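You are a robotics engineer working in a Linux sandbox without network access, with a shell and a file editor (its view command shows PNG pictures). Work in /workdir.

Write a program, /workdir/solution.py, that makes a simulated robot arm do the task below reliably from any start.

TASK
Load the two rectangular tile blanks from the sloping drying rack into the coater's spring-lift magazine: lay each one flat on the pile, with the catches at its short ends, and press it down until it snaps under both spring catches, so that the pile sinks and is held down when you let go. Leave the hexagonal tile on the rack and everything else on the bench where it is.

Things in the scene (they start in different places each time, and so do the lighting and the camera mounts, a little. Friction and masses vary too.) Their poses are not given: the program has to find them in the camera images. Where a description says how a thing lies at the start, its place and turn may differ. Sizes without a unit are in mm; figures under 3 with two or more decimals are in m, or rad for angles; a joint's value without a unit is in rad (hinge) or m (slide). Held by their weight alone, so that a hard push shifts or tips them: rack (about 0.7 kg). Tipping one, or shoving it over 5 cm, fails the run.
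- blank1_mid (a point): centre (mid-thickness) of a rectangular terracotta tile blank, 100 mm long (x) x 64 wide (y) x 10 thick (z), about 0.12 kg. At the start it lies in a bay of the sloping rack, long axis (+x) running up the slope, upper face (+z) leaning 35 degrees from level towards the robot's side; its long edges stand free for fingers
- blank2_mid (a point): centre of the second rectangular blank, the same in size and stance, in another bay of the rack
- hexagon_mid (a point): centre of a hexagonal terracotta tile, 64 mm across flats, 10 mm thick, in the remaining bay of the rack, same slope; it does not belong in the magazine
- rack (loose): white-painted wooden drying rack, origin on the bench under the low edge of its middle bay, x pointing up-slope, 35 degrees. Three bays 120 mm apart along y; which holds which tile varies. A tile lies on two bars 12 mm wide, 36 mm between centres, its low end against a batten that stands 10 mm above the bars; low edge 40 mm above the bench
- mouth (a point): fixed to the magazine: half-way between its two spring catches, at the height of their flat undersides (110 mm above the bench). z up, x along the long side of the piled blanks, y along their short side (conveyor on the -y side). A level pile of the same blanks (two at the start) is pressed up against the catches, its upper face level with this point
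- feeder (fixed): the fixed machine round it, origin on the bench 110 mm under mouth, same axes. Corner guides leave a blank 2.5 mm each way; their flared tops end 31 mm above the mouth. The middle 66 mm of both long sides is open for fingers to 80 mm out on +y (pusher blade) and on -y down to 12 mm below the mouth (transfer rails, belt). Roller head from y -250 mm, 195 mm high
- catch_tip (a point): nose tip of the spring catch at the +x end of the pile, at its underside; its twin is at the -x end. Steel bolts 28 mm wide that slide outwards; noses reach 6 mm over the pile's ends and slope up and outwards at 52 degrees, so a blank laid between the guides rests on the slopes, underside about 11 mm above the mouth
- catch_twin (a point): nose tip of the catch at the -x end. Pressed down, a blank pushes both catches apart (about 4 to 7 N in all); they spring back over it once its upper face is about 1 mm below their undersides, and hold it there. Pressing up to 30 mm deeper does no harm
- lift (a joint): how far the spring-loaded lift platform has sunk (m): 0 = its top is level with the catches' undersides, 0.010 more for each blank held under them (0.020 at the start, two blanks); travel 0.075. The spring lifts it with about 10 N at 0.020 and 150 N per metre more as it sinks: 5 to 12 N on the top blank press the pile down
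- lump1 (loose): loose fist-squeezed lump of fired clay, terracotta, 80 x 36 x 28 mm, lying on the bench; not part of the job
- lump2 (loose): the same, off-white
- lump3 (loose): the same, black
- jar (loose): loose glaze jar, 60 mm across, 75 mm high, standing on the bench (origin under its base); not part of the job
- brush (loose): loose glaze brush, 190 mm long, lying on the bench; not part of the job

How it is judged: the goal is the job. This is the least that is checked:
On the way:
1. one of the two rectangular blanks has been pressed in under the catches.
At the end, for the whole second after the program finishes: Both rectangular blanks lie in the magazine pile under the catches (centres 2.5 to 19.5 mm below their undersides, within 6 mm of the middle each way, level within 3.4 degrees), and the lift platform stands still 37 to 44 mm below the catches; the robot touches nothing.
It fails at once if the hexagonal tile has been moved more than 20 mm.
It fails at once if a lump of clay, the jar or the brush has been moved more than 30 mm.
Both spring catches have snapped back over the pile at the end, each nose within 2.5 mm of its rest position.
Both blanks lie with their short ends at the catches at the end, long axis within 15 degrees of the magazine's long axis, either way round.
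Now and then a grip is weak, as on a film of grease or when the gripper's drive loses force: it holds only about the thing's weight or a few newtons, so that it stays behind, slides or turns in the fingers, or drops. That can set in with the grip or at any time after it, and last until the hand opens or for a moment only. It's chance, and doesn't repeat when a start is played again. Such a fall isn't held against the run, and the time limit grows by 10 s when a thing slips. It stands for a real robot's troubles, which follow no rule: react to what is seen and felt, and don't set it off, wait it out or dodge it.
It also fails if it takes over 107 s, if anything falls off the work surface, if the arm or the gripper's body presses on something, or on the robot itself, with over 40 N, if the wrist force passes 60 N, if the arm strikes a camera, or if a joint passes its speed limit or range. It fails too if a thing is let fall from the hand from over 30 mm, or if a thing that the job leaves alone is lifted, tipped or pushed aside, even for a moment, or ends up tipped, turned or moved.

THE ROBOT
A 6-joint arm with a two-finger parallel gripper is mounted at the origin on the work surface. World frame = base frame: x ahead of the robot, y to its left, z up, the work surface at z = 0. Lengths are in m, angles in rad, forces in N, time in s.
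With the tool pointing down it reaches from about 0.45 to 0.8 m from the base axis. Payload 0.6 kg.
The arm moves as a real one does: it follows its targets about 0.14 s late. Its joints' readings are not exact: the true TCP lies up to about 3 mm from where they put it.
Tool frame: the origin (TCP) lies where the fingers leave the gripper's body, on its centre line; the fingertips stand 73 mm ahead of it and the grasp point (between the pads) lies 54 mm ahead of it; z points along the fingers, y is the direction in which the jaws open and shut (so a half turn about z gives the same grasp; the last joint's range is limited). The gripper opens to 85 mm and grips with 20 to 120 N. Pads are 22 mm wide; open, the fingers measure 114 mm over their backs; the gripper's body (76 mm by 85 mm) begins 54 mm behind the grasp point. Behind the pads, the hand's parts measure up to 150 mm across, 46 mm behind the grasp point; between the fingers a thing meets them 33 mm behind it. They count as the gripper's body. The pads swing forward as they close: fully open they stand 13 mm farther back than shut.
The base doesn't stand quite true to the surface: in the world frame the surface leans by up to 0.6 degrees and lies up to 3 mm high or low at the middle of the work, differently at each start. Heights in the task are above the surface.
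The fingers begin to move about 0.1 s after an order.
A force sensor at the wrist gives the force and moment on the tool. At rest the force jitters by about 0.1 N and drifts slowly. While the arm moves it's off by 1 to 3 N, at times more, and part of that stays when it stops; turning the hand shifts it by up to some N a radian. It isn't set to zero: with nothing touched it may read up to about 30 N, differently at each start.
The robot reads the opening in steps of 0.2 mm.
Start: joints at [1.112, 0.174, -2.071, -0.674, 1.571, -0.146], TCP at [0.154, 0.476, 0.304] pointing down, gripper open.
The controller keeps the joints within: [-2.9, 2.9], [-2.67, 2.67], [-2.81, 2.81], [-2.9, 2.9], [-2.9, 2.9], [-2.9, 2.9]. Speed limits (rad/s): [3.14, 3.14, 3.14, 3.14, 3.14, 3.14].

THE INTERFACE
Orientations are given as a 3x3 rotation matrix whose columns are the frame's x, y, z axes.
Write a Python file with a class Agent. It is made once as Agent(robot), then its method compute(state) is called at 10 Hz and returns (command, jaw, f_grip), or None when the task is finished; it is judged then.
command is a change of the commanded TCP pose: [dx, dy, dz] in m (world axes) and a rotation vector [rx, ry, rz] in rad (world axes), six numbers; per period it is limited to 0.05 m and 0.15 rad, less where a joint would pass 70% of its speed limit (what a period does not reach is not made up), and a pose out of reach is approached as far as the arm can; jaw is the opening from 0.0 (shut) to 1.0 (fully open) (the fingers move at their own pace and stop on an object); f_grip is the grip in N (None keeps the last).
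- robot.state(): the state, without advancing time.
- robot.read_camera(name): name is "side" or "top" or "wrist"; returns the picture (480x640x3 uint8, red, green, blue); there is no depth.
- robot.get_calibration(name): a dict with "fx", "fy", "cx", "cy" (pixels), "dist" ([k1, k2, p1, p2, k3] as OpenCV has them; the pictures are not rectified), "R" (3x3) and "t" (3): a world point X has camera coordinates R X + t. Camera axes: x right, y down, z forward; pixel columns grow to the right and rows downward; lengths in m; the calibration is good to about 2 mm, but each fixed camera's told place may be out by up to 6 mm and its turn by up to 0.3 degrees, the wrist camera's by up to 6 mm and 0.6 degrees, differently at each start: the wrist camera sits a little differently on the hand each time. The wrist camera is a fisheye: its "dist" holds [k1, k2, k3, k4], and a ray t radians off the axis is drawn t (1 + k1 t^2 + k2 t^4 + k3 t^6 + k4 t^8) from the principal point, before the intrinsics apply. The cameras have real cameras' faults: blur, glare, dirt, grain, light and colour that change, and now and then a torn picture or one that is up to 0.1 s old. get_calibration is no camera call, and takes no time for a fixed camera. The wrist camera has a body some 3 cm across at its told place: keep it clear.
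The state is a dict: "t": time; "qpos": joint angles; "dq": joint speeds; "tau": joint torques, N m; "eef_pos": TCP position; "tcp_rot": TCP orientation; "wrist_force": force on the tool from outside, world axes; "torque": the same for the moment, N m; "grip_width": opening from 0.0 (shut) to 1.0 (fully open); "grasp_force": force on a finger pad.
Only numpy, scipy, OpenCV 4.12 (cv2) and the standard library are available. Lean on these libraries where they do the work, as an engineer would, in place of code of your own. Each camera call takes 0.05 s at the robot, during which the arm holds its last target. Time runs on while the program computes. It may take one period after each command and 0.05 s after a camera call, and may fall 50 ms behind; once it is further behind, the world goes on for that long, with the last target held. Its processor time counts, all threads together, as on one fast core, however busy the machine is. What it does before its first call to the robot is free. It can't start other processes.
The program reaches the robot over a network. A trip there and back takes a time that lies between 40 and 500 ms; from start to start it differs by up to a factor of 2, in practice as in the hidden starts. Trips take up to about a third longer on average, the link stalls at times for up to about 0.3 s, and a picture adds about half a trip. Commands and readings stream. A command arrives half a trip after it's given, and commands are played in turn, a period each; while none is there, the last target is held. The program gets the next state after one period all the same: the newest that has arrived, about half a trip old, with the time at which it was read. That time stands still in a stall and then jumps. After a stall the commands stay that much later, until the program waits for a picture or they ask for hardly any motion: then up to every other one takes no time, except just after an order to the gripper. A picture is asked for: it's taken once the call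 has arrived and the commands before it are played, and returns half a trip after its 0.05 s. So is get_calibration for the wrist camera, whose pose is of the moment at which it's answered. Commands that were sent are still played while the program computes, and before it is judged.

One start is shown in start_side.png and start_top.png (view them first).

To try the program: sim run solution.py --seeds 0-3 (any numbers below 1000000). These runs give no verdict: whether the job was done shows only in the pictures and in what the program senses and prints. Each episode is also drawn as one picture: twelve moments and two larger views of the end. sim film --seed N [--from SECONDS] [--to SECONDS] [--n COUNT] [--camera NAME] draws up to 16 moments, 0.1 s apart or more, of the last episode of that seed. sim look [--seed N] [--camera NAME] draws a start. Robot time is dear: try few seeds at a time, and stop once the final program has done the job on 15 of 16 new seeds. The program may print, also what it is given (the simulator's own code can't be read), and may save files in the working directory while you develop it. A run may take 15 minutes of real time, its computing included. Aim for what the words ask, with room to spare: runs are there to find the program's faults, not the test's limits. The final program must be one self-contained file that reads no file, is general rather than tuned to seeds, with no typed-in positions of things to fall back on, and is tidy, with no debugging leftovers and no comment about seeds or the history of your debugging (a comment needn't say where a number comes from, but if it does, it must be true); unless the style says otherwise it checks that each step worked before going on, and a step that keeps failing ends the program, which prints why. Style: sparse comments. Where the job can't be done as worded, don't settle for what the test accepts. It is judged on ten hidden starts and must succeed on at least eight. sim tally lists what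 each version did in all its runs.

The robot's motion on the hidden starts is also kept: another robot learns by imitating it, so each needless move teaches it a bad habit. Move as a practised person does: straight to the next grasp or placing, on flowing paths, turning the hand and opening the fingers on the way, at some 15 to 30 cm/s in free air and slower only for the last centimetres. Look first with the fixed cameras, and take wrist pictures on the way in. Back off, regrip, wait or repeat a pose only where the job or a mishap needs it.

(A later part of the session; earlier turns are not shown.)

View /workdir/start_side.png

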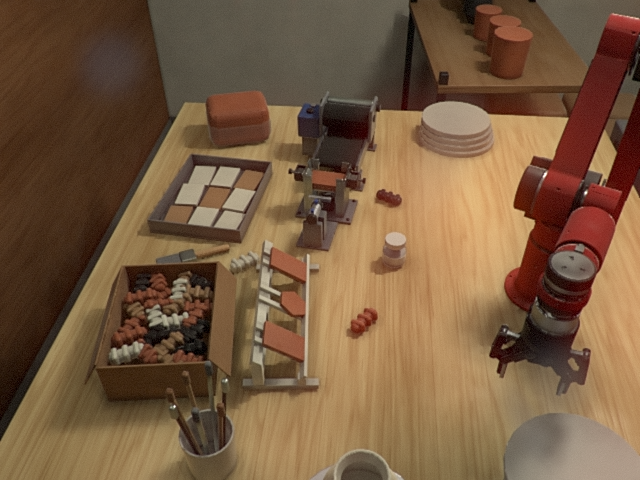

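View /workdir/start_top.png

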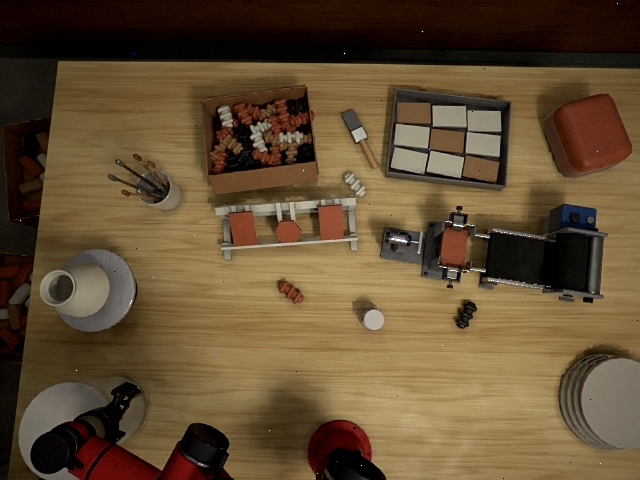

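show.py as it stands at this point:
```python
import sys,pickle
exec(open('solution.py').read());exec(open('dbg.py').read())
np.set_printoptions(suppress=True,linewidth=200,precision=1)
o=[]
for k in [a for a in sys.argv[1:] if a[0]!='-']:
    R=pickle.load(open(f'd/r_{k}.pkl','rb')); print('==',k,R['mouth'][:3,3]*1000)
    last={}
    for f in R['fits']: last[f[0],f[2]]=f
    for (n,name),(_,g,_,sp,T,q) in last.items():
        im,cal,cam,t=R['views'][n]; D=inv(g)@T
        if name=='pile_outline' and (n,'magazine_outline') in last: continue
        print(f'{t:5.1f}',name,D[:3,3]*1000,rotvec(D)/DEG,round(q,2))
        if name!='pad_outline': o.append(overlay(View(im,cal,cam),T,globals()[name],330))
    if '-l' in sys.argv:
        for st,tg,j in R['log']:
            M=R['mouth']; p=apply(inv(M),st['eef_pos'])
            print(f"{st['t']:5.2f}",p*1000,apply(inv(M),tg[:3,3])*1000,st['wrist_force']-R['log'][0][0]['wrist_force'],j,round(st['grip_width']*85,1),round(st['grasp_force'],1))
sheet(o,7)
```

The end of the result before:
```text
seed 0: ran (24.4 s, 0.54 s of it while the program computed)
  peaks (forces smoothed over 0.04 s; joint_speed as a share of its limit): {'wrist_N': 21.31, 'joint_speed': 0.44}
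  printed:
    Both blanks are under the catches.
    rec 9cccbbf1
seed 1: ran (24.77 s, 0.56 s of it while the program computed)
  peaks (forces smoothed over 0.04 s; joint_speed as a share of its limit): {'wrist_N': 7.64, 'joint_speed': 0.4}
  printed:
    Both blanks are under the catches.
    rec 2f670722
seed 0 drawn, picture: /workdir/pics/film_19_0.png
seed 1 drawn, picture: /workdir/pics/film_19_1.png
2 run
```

```bash
cd /workdir; python3 show.py 9cccbbf1 -l; python3 show.py 9cccbbf1 2f670722
```

View /workdir/pics/w.png

View /workdir/pics/film_19_0.png

```text
== 9cccbbf1 [ 554.6 -331.6  111. ]
  0.0 pad_outline [-2.8  2.3 -2. ] [ 0.  -0.  -0.4] 0.91
  3.5 blank_outline [-7.4 -0.4  9.5] [ 2.3 -1.2  1.1] 1.0
  8.6 blank_outline [-0.3 -0.1 -0.9] [0.1 1.3 0.1] 0.97
  8.6 magazine_outline [ 0.  0. -0.] [ 0.1 -0.1 -0. ] 0.95
 11.8 pile_outline [-0.  -1.  -1.1] [-0.   0.8  0.2] 0.91
 14.3 blank_outline [-3.3 -0.5  5.2] [ 2.1 -1.5  1.3] 1.0
 18.5 blank_outline [ 3.8 -0.  -0.7] [0.  1.2 0. ] 0.99
 21.8 pile_outline [ 0.  -1.8 -0.4] [-0.   0.3  0.5] 0.89
 0.00 [-593.7  674.6  187.9] [-591.4  673.9  187.4] [0. 0. 0.] 1.0 84.9 0.0
 1.25 [-593.7  674.6  187.9] [-584.6  671.9  186. ] [-0.1 -0.  -0.1] 1.0 84.9 0.0
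 1.35 [-593.6  674.6  187.9] [-571.1  667.9  183.2] [-0.1 -0.2 -0.2] 1.0 84.9 0.0
 1.45 [-591.8  675.5  189.4] [-553.2  662.7  179.4] [-0.5 -0.1  0.1] 1.0 84.9 0.0
 1.55 [-586.1  675.3  190.2] [-533.1  657.   175.1] [-0.7  0.9  0.5] 1.0 84.9 0.0
 1.65 [-575.1  672.3  188.5] [-513.   651.4  170.7] [-0.2  1.   1. ] 1.0 84.9 0.0
 1.75 [-559.3  668.1  185.8] [-493.1  645.9  166.2] [0.3 0.9 0.1] 1.0 84.9 0.0
 1.85 [-540.6  662.8  181.7] [-473.2  640.5  161.7] [ 1.3 -0.2 -0.2] 1.0 84.9 0.0
 1.94 [-522.5  657.8  177.8] [-453.4  635.2  157.1] [ 2.1 -0.4  0.1] 1.0 84.9 0.0
 2.05 [-500.9  652.   173.1] [-433.6  630.1  152.4] [ 2.4 -0.3  0.7] 1.0 84.9 0.0
 2.15 [-480.9  646.7  168.7] [-413.8  625.2  147.7] [0.7 0.1 0.1] 1.0 84.9 0.0
 2.25 [-461.1  641.5  164.3] [-394.1  620.3  142.9] [ 2.  -0.7  1.7] 1.0 84.9 0.0
 2.35 [-441.2  636.5  159.8] [-374.3  615.7  138.1] [ 1.9 -0.8  0.7] 1.0 84.9 0.0
 2.45 [-421.4  631.7  155.2] [-354.6  611.2  133.2] [ 1.7 -0.2  0.7] 1.0 84.9 0.0
 2.55 [-401.5  626.9  150.5] [-334.8  606.8  128.2] [ 1.9 -1.3  1.2] 1.0 84.9 0.0
 2.65 [-381.8  622.2  145.6] [-315.1  602.6  123.2] [ 3.  -1.4  1.9] 1.0 84.9 0.0
 2.75 [-362.3  617.3  140.1] [-295.3  598.5  118.2] [ 2.9 -0.7  0.2] 1.0 84.9 0.0
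 2.85 [-342.4  613.   135.4] [-275.4  594.6  113.1] [ 2.8 -2.9  2.4] 1.0 84.9 0.0
 2.95 [-322.6  608.8  130.4] [-255.5  590.8  108.1] [ 3.2 -2.1  2.3] 1.0 84.9 0.0
 3.05 [-302.8  604.7  125.3] [-237.7  587.6  103.5] [ 2.3 -3.5  3.1] 1.0 84.9 0.0
 3.15 [-282.9  600.7  120.2] [-224.3  585.2  100.1] [ 3.1 -2.6  1.6] 1.0 84.9 0.0
 3.25 [-263.1  596.9  115. ] [-217.6  584.1   98.4] [ 3.1 -3.5  2.6] 1.0 84.9 0.0
 3.35 [-244.8  593.3  110. ] [-215.4  583.7   97.8] [ 2.8 -4.6  2.5] 1.0 84.9 0.0
 3.44 [-231.1  590.6  106.2] [-215.4  583.7   97.8] [ 3.3 -3.6  2.8] 1.0 84.9 0.0
 3.55 [-220.8  588.6  103.7] [-215.4  583.7   97.8] [ 3.6 -4.4  1.7] 1.0 84.9 0.0
 3.65 [-216.6  587.9  103. ] [-215.2  587.6  101.3] [ 2.8 -3.8  2.1] 1.0 84.9 0.0
 3.97 [-214.9  587.8  103.2] [-215.8  586.7   95.8] [ 2.7 -3.7  2.3] 1.0 84.9 0.0
 4.07 [-214.8  587.8  103.1] [-217.1  585.    84.6] [ 2.7 -3.6  3.1] 1.0 84.9 0.0
 4.17 [-214.7  587.4  101.8] [-218.4  582.8   70.1] [ 2.6 -4.2  2.8] 1.0 84.9 0.0
 4.27 [-215.1  586.9   97.7] [-218.9  581.    55.1] [ 3.1 -4.   3.5] 1.0 84.9 0.0
 4.37 [-216.   585.5   88.5] [-217.6  580.1   42.6] [ 2.2 -3.4  2.6] 1.0 84.9 0.0
 4.46 [-217.   583.8   76.7] [-214.3  580.5   33. ] [ 3.3 -3.2  2.2] 1.0 84.9 0.0
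 4.57 [-217.8  581.8   60.7] [-210.3  581.4   25.8] [ 3.1 -3.5  1.9] 1.0 84.9 0.0
 4.67 [-217.1  580.5   47.2] [-206.8  582.3   21. ] [ 2.6 -4.8  1.8] 1.0 84.9 0.0
 4.77 [-214.8  580.2   36.3] [-205.1  582.7   18.6] [ 1.9 -4.6  2.3] 1.0 84.9 0.0
 4.87 [-211.3  580.7   28.2] [-204.6  582.9   17.8] [ 2.9 -4.   2.5] 1.0 84.9 0.0
 4.97 [-207.9  581.6   22.9] [-204.6  582.9   17.8] [ 3.1 -3.6  2.6] 0.0 84.9 0.0
 5.07 [-205.6  582.2   19.9] [-204.6  582.9   17.8] [ 2.9 -4.   2. ] 0.0 84.9 0.0
 5.17 [-204.5  582.5   18.6] [-204.6  582.9   17.8] [ 2.5 -4.3  2.3] 0.0 84.9 0.0
 5.27 [-204.2  582.7   18.3] [-204.6  582.9   17.8] [ 2.9 -3.9  2.7] 0.0 74.0 0.0
 5.37 [-204.2  582.7   18.7] [-205.4  582.7   19. ] [ 3.2 -3.   4.8] 0.0 62.2 54.7
 5.47 [-204.   582.9   18.6] [-207.8  582.    22.4] [ 1.5 -3.7  5.2] 0.0 62.2 55.0
 5.56 [-204.   582.8   18.6] [-211.8  581.    31.2] [ 1.4 -3.7  6. ] 0.0 62.2 55.0
 5.67 [-204.1  582.7   18.6] [-215.7  579.9   45.9] [ 6.5 -2.   3.7] 0.0 62.2 54.5
 5.77 [-206.2  581.2   19.8] [-217.6  577.1   65. ] [ 5.8 -4.   0.8] 0.0 62.2 54.5
 5.87 [-210.2  580.4   26.2] [-217.   569.7   82.7] [ 2.9 -4.2  0.1] 0.0 62.2 54.5
 5.97 [-214.   579.7   38.8] [-213.9  554.7   94.6] [ 3.7 -3.6  1.7] 0.0 62.2 54.5
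 6.06 [-216.3  577.9   54.4] [-209.5  533.3  100.3] [ 3.2 -3.2  0.9] 0.0 62.2 54.5
 6.17 [-217.2  572.4   74.1] [-204.4  508.3  102.5] [ 1.8 -2.9  2.2] 0.0 62.2 54.5
 6.27 [-215.1  560.4   88.4] [-199.2  482.7  104.1] [ 1.6 -3.4  1.9] 0.0 62.2 54.5
 6.37 [-211.3  541.8   96.9] [-193.8  457.1  105.6] [ 2.2 -3.6  1.3] 0.0 62.2 54.5
 6.47 [-206.4  518.6  100.8] [-188.5  431.4  107. ] [ 1.9 -4.   1.1] 0.0 62.2 54.5
 6.57 [-201.1  493.5  102.9] [-183.2  405.8  108.5] [ 1.7 -5.   0.4] 0.0 62.2 54.5
 6.67 [-195.8  468.   104.5] [-177.8  380.1  109.8] [ 4.4 -4.2  0.4] 0.0 62.2 54.5
 6.77 [-190.4  442.3  106.1] [-172.4  354.4  111.2] [ 3.  -4.2  0.2] 0.0 62.2 54.5
 6.87 [-185.   416.7  107.6] [-166.9  328.7  112.5] [ 3.4 -3.9  1.9] 0.0 62.2 54.5
 6.97 [-179.7  391.   109. ] [-161.5  303.   113.7] [ 3.  -4.   0.6] 0.0 62.2 54.5
 7.06 [-174.8  367.5  110.2] [-156.   277.3  114.9] [ 2.9 -4.2  0.9] 0.0 62.2 54.5
 7.17 [-169.   339.7  111.6] [-150.5  251.6  116. ] [ 3.3 -2.7  1.9] 0.0 62.2 54.5
 7.27 [-163.8  314.1  112.8] [-145.   225.8  117.1] [ 2.7 -3.3 -0.2] 0.0 62.2 54.5
 7.37 [-159.1  288.4  113.3] [-139.4  200.   118.2] [ 3.7 -3.7 -0.2] 0.0 62.2 54.5
 7.47 [-153.8  262.8  114.4] [-133.9  174.2  119.1] [ 2.5 -3.3 -0.2] 0.0 62.2 54.5
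 7.57 [-148.4  237.2  115.3] [-128.3  148.4  120.1] [ 3.6 -3.7 -1.2] 0.0 62.2 54.5
 7.67 [-143.1  211.6  116.2] [-122.8  122.6  121. ] [ 2.3 -4.  -1.6] 0.0 62.2 54.5
 7.77 [-137.7  186.   117. ] [-117.2   96.8  121.8] [ 2.6 -3.8 -0.4] 0.0 62.2 54.5
 7.87 [-132.3  160.6  117.7] [-111.6   70.9  122.6] [ 3.6 -4.1  0. ] 0.0 62.2 54.5
 7.97 [-126.9  134.9  118.4] [-106.6   47.9  123.3] [ 3.2 -4.1 -0.6] 0.0 62.2 54.5
 8.07 [-121.4  109.3  119.1] [-102.9   30.6  123.7] [ 2.8 -3.3 -1.2] 0.0 62.2 54.5
 8.17 [-115.8   83.7  120.6] [-101.   22.  124.] [ 2.3 -4.8 -0.5] 0.0 62.2 54.5
 8.27 [-110.8   60.   121.3] [-100.4   19.1  124. ] [ 3.8 -5.  -1.4] 0.0 62.2 54.5
 8.37 [-106.8   40.8  121.8] [-100.4   19.1  124. ] [ 2.9 -6.7 -1.5] 0.0 62.2 54.5
 8.47 [-104.4   28.6  122.1] [-100.4   19.1  124. ] [ 2.7 -5.5 -1.3] 0.0 62.2 54.5
 8.57 [-102.6   22.7  122.5] [-100.4   19.1  124. ] [ 3.7 -5.1 -1.8] 0.0 62.2 54.5
 8.67 [-101.4   20.7  123. ] [-98.4  18.8 124. ] [ 3.3 -5.1 -1.6] 0.0 62.2 54.5
 9.07 [-100.2   19.2  123.6] [-92.5  17.6 123.9] [ 3.2 -4.7 -1.6] 0.0 62.2 54.5
 9.18 [-100.    19.   123.6] [-80.8  15.4 123.6] [ 3.  -4.6 -1.2] 0.0 62.2 54.5
 9.28 [-98.5  18.4 123.6] [-65.   12.4 123.3] [ 2.9 -4.1 -1. ] 0.0 62.2 54.5
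 9.38 [-93.9  17.  123.5] [-47.3   9.  122.9] [ 2.5 -4.2 -1.2] 0.0 62.2 54.5
 9.45 [-87.2  15.8 123.4] [-30.4   5.8 122.3] [ 3.1 -4.4 -0.9] 0.0 62.2 54.5
 9.57 [-71.6  12.8 122.8] [-16.2   3.1 120.6] [ 3.3 -4.5 -1.7] 0.0 62.2 54.5
 9.68 [-55.5   9.7 122.2] [ -6.7   1.2 117.3] [ 3.8 -5.2 -0.5] 0.0 62.2 54.5
 9.78 [-38.8   6.5 121.4] [ -2.3   0.4 112.3] [ 3.5 -4.4 -1.2] 0.0 62.2 54.5
 9.88 [-23.6   3.6 119.9] [ -1.1   0.2 106.5] [ 3.4 -4.5 -1.1] 0.0 62.2 54.5
 9.97 [-12.9   1.6 117.5] [ -1.1   0.2 101.2] [ 2.7 -4.5 -1.9] 0.0 62.2 54.5
10.07 [ -5.4   0.3 112.8] [-1.1  0.2 96.6] [ 3.7 -4.3 -1. ] 0.0 62.2 54.5
10.18 [ -2.6   0.  107.3] [-1.1  0.2 92.6] [ 3.5 -4.2 -1.3] 0.0 62.2 54.5
10.28 [ -1.3  -0.1 102.7] [-1.1  0.2 88.7] [ 2.9 -4.9 -1.3] 0.0 62.2 54.5
10.38 [-0.4 -0.4 99. ] [-1.1  0.2 84.8] [ 3.5 -4.9 -1. ] 0.0 62.2 54.5
10.47 [-0.5 -0.3 95. ] [-1.1  0.2 81. ] [ 3.8 -4.1 -1.1] 0.0 62.2 54.5
10.57 [-0.6 -0.2 90.4] [-1.1  0.2 77.1] [ 3.1 -4.8 -0.9] 0.0 62.2 54.5
10.68 [-0.7 -0.4 87.4] [-1.1  0.2 73.2] [-6.3 -0.4  8.3] 0.0 62.2 55.5
10.78 [-0.7 -0.7 84.9] [-1.1  0.2 69.4] [-15.6   2.   14.1] 0.0 62.2 56.4
10.88 [-1.  -0.4 78.8] [-1.1  0.2 65.5] [-0.8 -4.   1.9] 0.0 62.2 55.1
10.97 [-0.8 -0.7 76.7] [-1.1  0.2 61.7] [-9.7  0.8 10.4] 0.0 62.2 56.1
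11.07 [-0.9 -1.1 72.6] [-1.1  0.2 58.2] [-8.1 -2.   6.6] 0.0 62.2 55.7
11.18 [-0.8 -1.1 68.6] [-1.1  0.2 55.6] [-9.5 -0.9 10.1] 0.0 62.2 56.1
11.28 [-0.8 -1.1 64.9] [-1.1  0.2 54.4] [-8.9 -1.1 10.7] 0.0 62.2 56.1
11.38 [-0.8 -1.1 61.4] [-1.1  0.2 53.9] [-9.1 -1.3 10.8] 0.0 62.2 56.2
11.47 [-0.8 -1.1 58.4] [-1.1  0.2 53.9] [-7.9 -1.5  9.2] 0.0 62.2 56.1
11.57 [-0.8 -1.1 56.6] [-1.1  0.2 53.9] [-8.5 -1.  10.5] 1.0 62.2 56.1
11.67 [-0.8 -1.1 55.6] [-1.1  0.2 53.9] [-8.6 -1.4 10.8] 1.0 62.2 56.1
11.78 [-0.8 -1.1 55.2] [-1.1  0.2 53.9] [-8.5 -0.9 10.9] 1.0 62.2 56.1
11.88 [-0.1 -0.1 54.8] [-1.1  0.2 56.8] [ 2.5 -4.9  0.4] 1.0 72.4 0.0
12.19 [-0.2 -0.2 54.1] [-1.1  0.2 65.5] [ 3.4 -4.7  0.1] 1.0 84.9 0.0
12.29 [-0.3 -0.  54. ] [-1.8  1.7 81.2] [ 3.3 -4.5  0.2] 1.0 84.9 0.0
12.39 [-1.2  0.3 54.1] [-4.7  7.5 97.9] [ 3.2 -4.2 -0.9] 1.0 84.9 0.0
12.49 [-1.8  0.5 60.4] [-10.9  20.2 109.9] [ 3.  -3.7 -0.7] 1.0 84.9 0.0
12.59 [-2.   1.2 74.3] [-20.3  39.3 114.6] [ 2.8 -4.2 -0.7] 1.0 84.9 0.0
12.69 [-2.6  4.9 92.5] [-31.5  62.1 115. ] [ 3.2 -6.   0.7] 1.0 84.9 0.0
12.78 [ -6.8  13.8 105.4] [-43.3  86.1 114.1] [ 2.5 -5.2  1.1] 1.0 84.9 0.0
12.88 [-14.3  29.6 113.8] [-55.  110.  113.1] [ 2.8 -4.9  1.3] 1.0 84.9 0.0
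12.99 [-24.9  51.9 116.4] [-66.8 133.9 112. ] [ 3.4 -5.6  0.9] 1.0 84.9 0.0
13.09 [-35.6  73.7 116.3] [-78.5 157.8 110.8] [ 3.9 -4.3  0.6] 1.0 84.9 0.0
13.19 [-46.9  97.4 115.4] [-90.1 181.7 109.5] [ 3.4 -3.9  1.2] 1.0 84.9 0.0
13.28 [-57.4 119.2 114.6] [-101.8  205.5  108.1] [ 3.  -4.3 -0.4] 1.0 84.9 0.0
13.39 [-69.6 145.  114.7] [-113.4  229.3  106.6] [ 4.2 -4.5  1.3] 1.0 84.9 0.0
13.49 [-81.1 168.9 113.5] [-124.9  253.1  105. ] [ 2.  -3.8  1. ] 1.0 84.9 0.0
13.58 [-91.5 190.8 112.4] [-136.4  276.8  103.3] [ 3.  -4.2  1.4] 1.0 84.9 0.0
13.69 [-103.8  216.9  110.9] [-147.8  300.5  101.6] [ 3.2 -3.4  1.7] 1.0 84.9 0.0
13.79 [-115.1  240.8  109.4] [-158.   321.6  100. ] [ 2.  -5.8  2.7] 1.0 84.9 0.0
13.89 [-126.4  264.7  107.8] [-165.5  337.4   98.7] [ 2.8 -4.6  1.5] 1.0 84.9 0.0
13.98 [-136.8  286.6  106.2] [-169.3  345.3   98. ] [ 2.  -4.   4.1] 1.0 84.9 0.0
14.08 [-147.5  309.   104.4] [-170.5  347.9   97.8] [ 2.5 -2.9  3.9] 1.0 84.9 0.0
14.18 [-156.7  327.6  102.7] [-170.5  347.9   97.8] [ 2.3 -2.5  2.7] 1.0 84.9 0.0
14.29 [-163.3  340.7  101.5] [-170.5  347.9   97.8] [ 2.9 -2.6  2.7] 1.0 84.9 0.0
14.39 [-166.4  346.2  100.9] [-169.   347.3   97.2] [ 2.9 -3.5  2.6] 1.0 84.9 0.0
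14.70 [-169.3  347.4   98.5] [-169.3  347.    91.7] [ 3.  -3.9  2.6] 1.0 84.9 0.0
14.81 [-169.6  347.4   98.1] [-169.8  346.3   80.7] [ 3.2 -3.5  2.9] 1.0 84.9 0.0
14.91 [-170.2  347.4   96.3] [-170.1  345.6   66.5] [ 2.4 -4.1  2.7] 1.0 84.9 0.0
15.01 [-170.6  347.7   91.8] [-169.6  345.1   52. ] [ 2.3 -4.   3.1] 1.0 84.9 0.0
15.11 [-170.8  347.2   83.2] [-167.6  345.2   40.1] [ 2.6 -3.   3.5] 1.0 84.9 0.0
15.21 [-170.9  346.5   70.4] [-163.9  345.9   31. ] [ 2.4 -3.9  2.8] 1.0 84.9 0.0
15.31 [-170.7  345.9   56.2] [-159.8  346.9   24.3] [ 1.7 -3.6  1.8] 1.0 84.9 0.0
15.41 [-169.3  345.7   43.2] [-156.5  347.8   19.6] [ 2.7 -4.3  3.2] 1.0 84.9 0.0
15.51 [-166.5  346.1   32.9] [-154.8  348.2   17.3] [ 2.6 -3.9  2.3] 1.0 84.9 0.0
15.61 [-162.8  347.    25.8] [-154.3  348.3   16.5] [ 3.1 -3.9  2.6] 1.0 84.9 0.0
15.71 [-159.3  347.7   20.5] [-154.3  348.3   16.5] [ 3.4 -3.5  2.9] 0.0 84.9 0.0
15.81 [-157.   348.2   17.5] [-154.3  348.3   16.5] [ 2.8 -3.8  2.6] 0.0 84.9 0.0
15.90 [-156.   348.4   16.1] [-154.3  348.3   16.5] [ 3.  -3.6  2.4] 0.0 84.9 0.0
16.01 [-155.6  348.5   15.5] [-154.3  348.3   16.5] [ 2.6 -3.4  2.7] 0.0 74.0 0.0
16.11 [-155.4  348.4   15.9] [-155.1  348.1   17.6] [ 2.2 -3.4  4.9] 0.0 62.0 54.4
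16.21 [-155.3  348.5   15.9] [-157.4  347.5   20.9] [ 0.4 -3.7  5.7] 0.0 62.0 54.7
16.31 [-155.3  348.5   15.9] [-161.4  346.5   29.3] [ 0.4 -4.1  6.5] 0.0 62.0 54.7
16.40 [-155.4  348.5   15.9] [-165.4  345.5   43.2] [ 6.1 -4.2  4.7] 0.0 62.0 54.3
16.51 [-158.1  348.1   17. ] [-167.1  343.7   61.9] [ 5.1 -3.2  1.2] 0.0 62.0 54.1
16.61 [-161.4  347.3   23. ] [-165.3  339.3   79.9] [ 3.  -3.6  1. ] 0.0 62.0 54.2
16.71 [-164.5  346.4   32.9] [-159.6  330.2   93.1] [ 2.6 -2.9  0.8] 0.0 62.0 54.1
16.81 [-166.9  345.1   48.2] [-151.   316.8  100.3] [ 2.6 -3.   1.7] 0.0 62.0 54.1
16.90 [-167.   342.6   64.3] [-140.8  300.8  103.8] [ 3.5 -3.   1.7] 0.0 62.0 54.2
17.01 [-163.7  336.1   81.5] [-130.1  284.   106.4] [ 2.8 -3.9  2.1] 0.0 62.0 54.2
17.11 [-157.3  325.7   92.4] [-119.3  267.3  108.8] [ 2.5 -2.7  3.3] 0.0 62.0 54.2
17.20 [-149.8  312.9   98. ] [-108.4  250.5  111.1] [ 3.1 -4.2  1.1] 0.0 62.0 54.1
17.31 [-139.4  295.7  101.5] [-97.5 233.7 113.3] [ 1.8 -3.6  0.7] 0.0 62.0 54.1
17.40 [-130.   280.5  103.7] [-86.6 216.9 115.3] [ 2.4 -3.6  0.5] 0.0 62.0 54.1
17.50 [-119.7  263.9  105.8] [-75.5 200.  117.3] [ 3.1 -3.1  0.5] 0.0 62.0 54.1
17.60 [-109.2  247.3  107.6] [-64.5 183.1 119.1] [ 3.2 -3.4 -0.9] 0.0 62.0 54.1
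17.71 [-97.7 229.2 109.5] [-53.4 166.1 120.8] [ 1.6 -4.2 -0. ] 0.0 62.0 54.1
17.81 [-87.  212.5 111.1] [-42.3 149.1 122.3] [ 3.2 -4.5  0.2] 0.0 62.0 54.1
17.91 [-76.3 195.7 112.5] [-32.4 134.  123.6] [ 3.3 -3.1 -0.6] 0.0 62.0 54.1
18.01 [-65.4 178.9 113.8] [-25.  122.6 124.4] [ 2.4 -3.6 -0.8] 0.0 62.0 54.1
18.11 [-54.5 162.1 115.1] [-21.2 116.9 124.9] [ 2.9 -4.2 -0.9] 0.0 62.0 54.1
18.21 [-44.  146.  117.4] [-20. 115. 125.] [ 2.8 -5.3 -1.2] 0.0 62.0 54.1
18.31 [-35.3 132.4 118.7] [-20. 115. 125.] [ 3.9 -5.2 -0.3] 0.0 62.0 54.1
18.40 [-29.9 123.7 119.3] [-20. 115. 125.] [ 3.8 -4.7 -0.7] 0.0 62.0 54.1
18.51 [-26.7 118.4 119.5] [-20. 115. 125.] [ 3.1 -4.5 -1.2] 0.0 62.0 54.1
18.61 [-24.6 116.7 120.5] [-21.8 113.8 122.6] [ 3.  -4.4 -1.2] 0.0 62.0 54.1
18.96 [-21.7 115.6 123. ] [-20.9 107.9 122.5] [ 3.3 -4.5 -1. ] 0.0 62.0 54.1
19.05 [-21.5 115.4 123.2] [-19.2  96.  122.4] [ 3.5 -4.5 -1.1] 0.0 62.0 54.1
19.16 [-21.1 113.9 123.3] [-16.9  80.1 122.3] [ 2.9 -4.1 -0.9] 0.0 62.0 54.1
19.26 [-20.3 109.2 123.3] [-14.2  62.2 122.1] [ 2.6 -3.6 -1.2] 0.0 62.0 54.1
19.36 [-18.8  99.4 123.3] [-11.6  44.4 122. ] [ 3.  -4.3 -2.4] 0.0 62.0 54.1
19.46 [-16.7  85.1 123.2] [ -9.1  27.6 121.4] [ 2.7 -3.8 -1.1] 0.0 62.0 54.1
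19.55 [-14.4  69.6 123. ] [ -7.1  13.7 119.8] [ 3.3 -4.7 -1.8] 0.0 62.0 54.1
19.66 [-11.7  50.5 122.7] [ -5.8   4.9 116.3] [ 2.9 -3.7 -1. ] 0.0 62.0 54.1
19.76 [ -9.2  33.5 122.3] [ -5.2   1.  111.2] [ 2.9 -5.  -0.8] 0.0 62.0 54.1
19.86 [ -7.   18.9 121.1] [ -5.1   0.1 105.5] [ 2.9 -5.6 -1.2] 0.0 62.0 54.1
19.96 [ -5.8   8.5 117.9] [ -5.1   0.1 100.3] [ 3.3 -5.3 -0.2] 0.0 62.0 54.1
20.06 [ -4.8   2.9 113.5] [-5.1  0.1 95.9] [ 3.5 -5.1 -1.3] 0.0 62.0 54.1
20.16 [ -4.2   0.7 108.4] [-5.1  0.1 91.9] [ 3.4 -5.1 -1. ] 0.0 62.0 54.1
20.25 [ -3.6   0.  104.2] [-5.1  0.1 88.1] [ 3.3 -4.7 -0.7] 0.0 62.0 54.1
20.36 [-3.8  0.  98.8] [-5.1  0.1 84.2] [ 2.9 -4.5 -1.1] 0.0 62.0 54.1
20.46 [-3.9 -0.1 94.5] [-5.1  0.1 80.4] [ 3.2 -4.4 -1. ] 0.0 62.0 54.1
20.56 [-3.9 -0.3 90.8] [-5.1  0.1 76.6] [ 3.3 -4.3 -0.6] 0.0 62.0 54.1
20.66 [-4.1 -0.6 87.6] [-5.1  0.1 72.7] [-5.8 -0.4  7.3] 0.0 62.0 55.1
20.75 [-4.1 -0.8 85.3] [-5.1  0.1 68.9] [-12.2   3.3  12.7] 0.0 62.0 55.7
20.86 [-4.6 -1.2 79.3] [-5.1  0.1 65.1] [ 0.2 -3.7  1.9] 0.0 62.0 54.8
20.96 [-4.4 -1.5 77. ] [-5.1  0.1 61.3] [-7.9 -0.9  9.2] 0.0 62.0 55.5
21.06 [-4.5 -1.8 72.9] [-5.1  0.1 57.8] [-6.1 -3.   6.7] 0.0 62.0 55.2
21.16 [-4.3 -1.8 69.5] [-5.1  0.1 55.3] [-8.  -1.3 10.9] 0.0 62.0 55.7
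21.26 [-4.3 -1.8 65.9] [-5.1  0.1 54. ] [-8.5 -0.7 11.9] 0.0 62.0 55.8
21.36 [-4.3 -1.8 62.3] [-5.1  0.1 53.6] [-8.7 -0.4 12.1] 0.0 62.0 55.8
21.45 [-4.4 -1.8 59.4] [-5.1  0.1 53.6] [-7.1 -1.5  9.9] 0.0 62.0 55.6
21.56 [-4.3 -1.8 57.3] [-5.1  0.1 53.6] [-7.8 -1.  10.5] 1.0 62.0 55.7
21.66 [-4.3 -1.8 56.3] [-5.1  0.1 53.6] [-7.8 -0.9 10.5] 1.0 62.0 55.7
21.76 [-4.3 -1.8 56.1] [-5.1  0.1 53.6] [-8.1 -0.7 10.9] 1.0 62.0 55.7
21.86 [-3.9 -0.8 55.1] [-5.1  0.1 55.9] [ 3.1 -4.4  0.3] 1.0 72.4 0.0
22.18 [-3.8 -0.9 54.9] [-5.1  0.1 63. ] [ 3.2 -4.6  0.4] 1.0 84.9 0.0
22.28 [-3.9 -0.8 54.7] [-5.1  0.1 77.1] [ 3.4 -4.5  0.2] 1.0 84.9 0.0
22.38 [-4.6 -0.4 54.7] [-5.1  0.1 93.5] [ 3.4 -4.3 -0.5] 1.0 84.9 0.0
22.48 [-5.1 -0.2 59.2] [ -5.1   0.1 107.6] [ 2.9 -4.8 -0.4] 1.0 84.9 0.0
22.58 [-4.7 -0.2 70.7] [ -5.1   0.1 114.6] [ 2.8 -4.3 -0.3] 1.0 84.9 0.0
22.68 [-4.  -0.5 86.7] [ -5.1   0.1 117. ] [ 3.  -5.   0.7] 1.0 84.9 0.0
22.78 [ -3.7  -0.6 101.9] [ -5.1   0.1 117. ] [ 2.9 -4.8 -0.2] 1.0 84.9 0.0
22.88 [ -3.5  -0.7 112.6] [ -5.1   0.1 117. ] [ 3.6 -4.   0.9] 1.0 84.9 0.0
22.98 [ -4.   -0.5 116.5] [ -5.1   0.1 117. ] [ 2.9 -4.5  0.2] 1.0 84.9 0.0
== 9cccbbf1 [ 554.6 -331.6  111. ]
  0.0 pad_outline [-2.8  2.3 -2. ] [ 0.  -0.  -0.4] 0.91
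  3.5 blank_outline [-7.4 -0.4  9.5] [ 2.3 -1.2  1.1] 1.0
  8.6 blank_outline [-0.3 -0.1 -0.9] [0.1 1.3 0.1] 0.97
  8.6 magazine_outline [ 0.  0. -0.] [ 0.1 -0.1 -0. ] 0.95
 11.8 pile_outline [-0.  -1.  -1.1] [-0.   0.8  0.2] 0.91
 14.3 blank_outline [-3.3 -0.5  5.2] [ 2.1 -1.5  1.3] 1.0
 18.5 blank_outline [ 3.8 -0.  -0.7] [0.  1.2 0. ] 0.99
 21.8 pile_outline [ 0.  -1.8 -0.4] [-0.   0.3  0.5] 0.89
== 2f670722 [ 407.8 -291.1  111.7]
  0.0 pad_outline [-2.1 -3.5 -1. ] [ 0.  -0.  -0.2] 0.91
  3.7 blank_outline [ 3.1 -9.7 -1.1] [ 0.  -0.8 -0.8] 0.96
  8.7 blank_outline [-0.  -0.  -1.5] [0.1 1.  0.1] 0.89
  8.7 magazine_outline [-0.  0.  0.] [ 0.1 -0.1  0. ] 0.96
 12.0 pile_outline [-0.  -1.3 -0.9] [-0.   0.6 -0. ] 0.95
 14.4 blank_outline [-1.8 -9.5  0.5] [-0.2 -0.9 -0.5] 1.0
 18.7 blank_outline [ 0.8  0.1 -0.6] [0.1 1.2 0.1] 0.77
 22.0 pile_outline [-0.  -1.5 -1.7] [-0.   0.5 -0.1] 0.95
```

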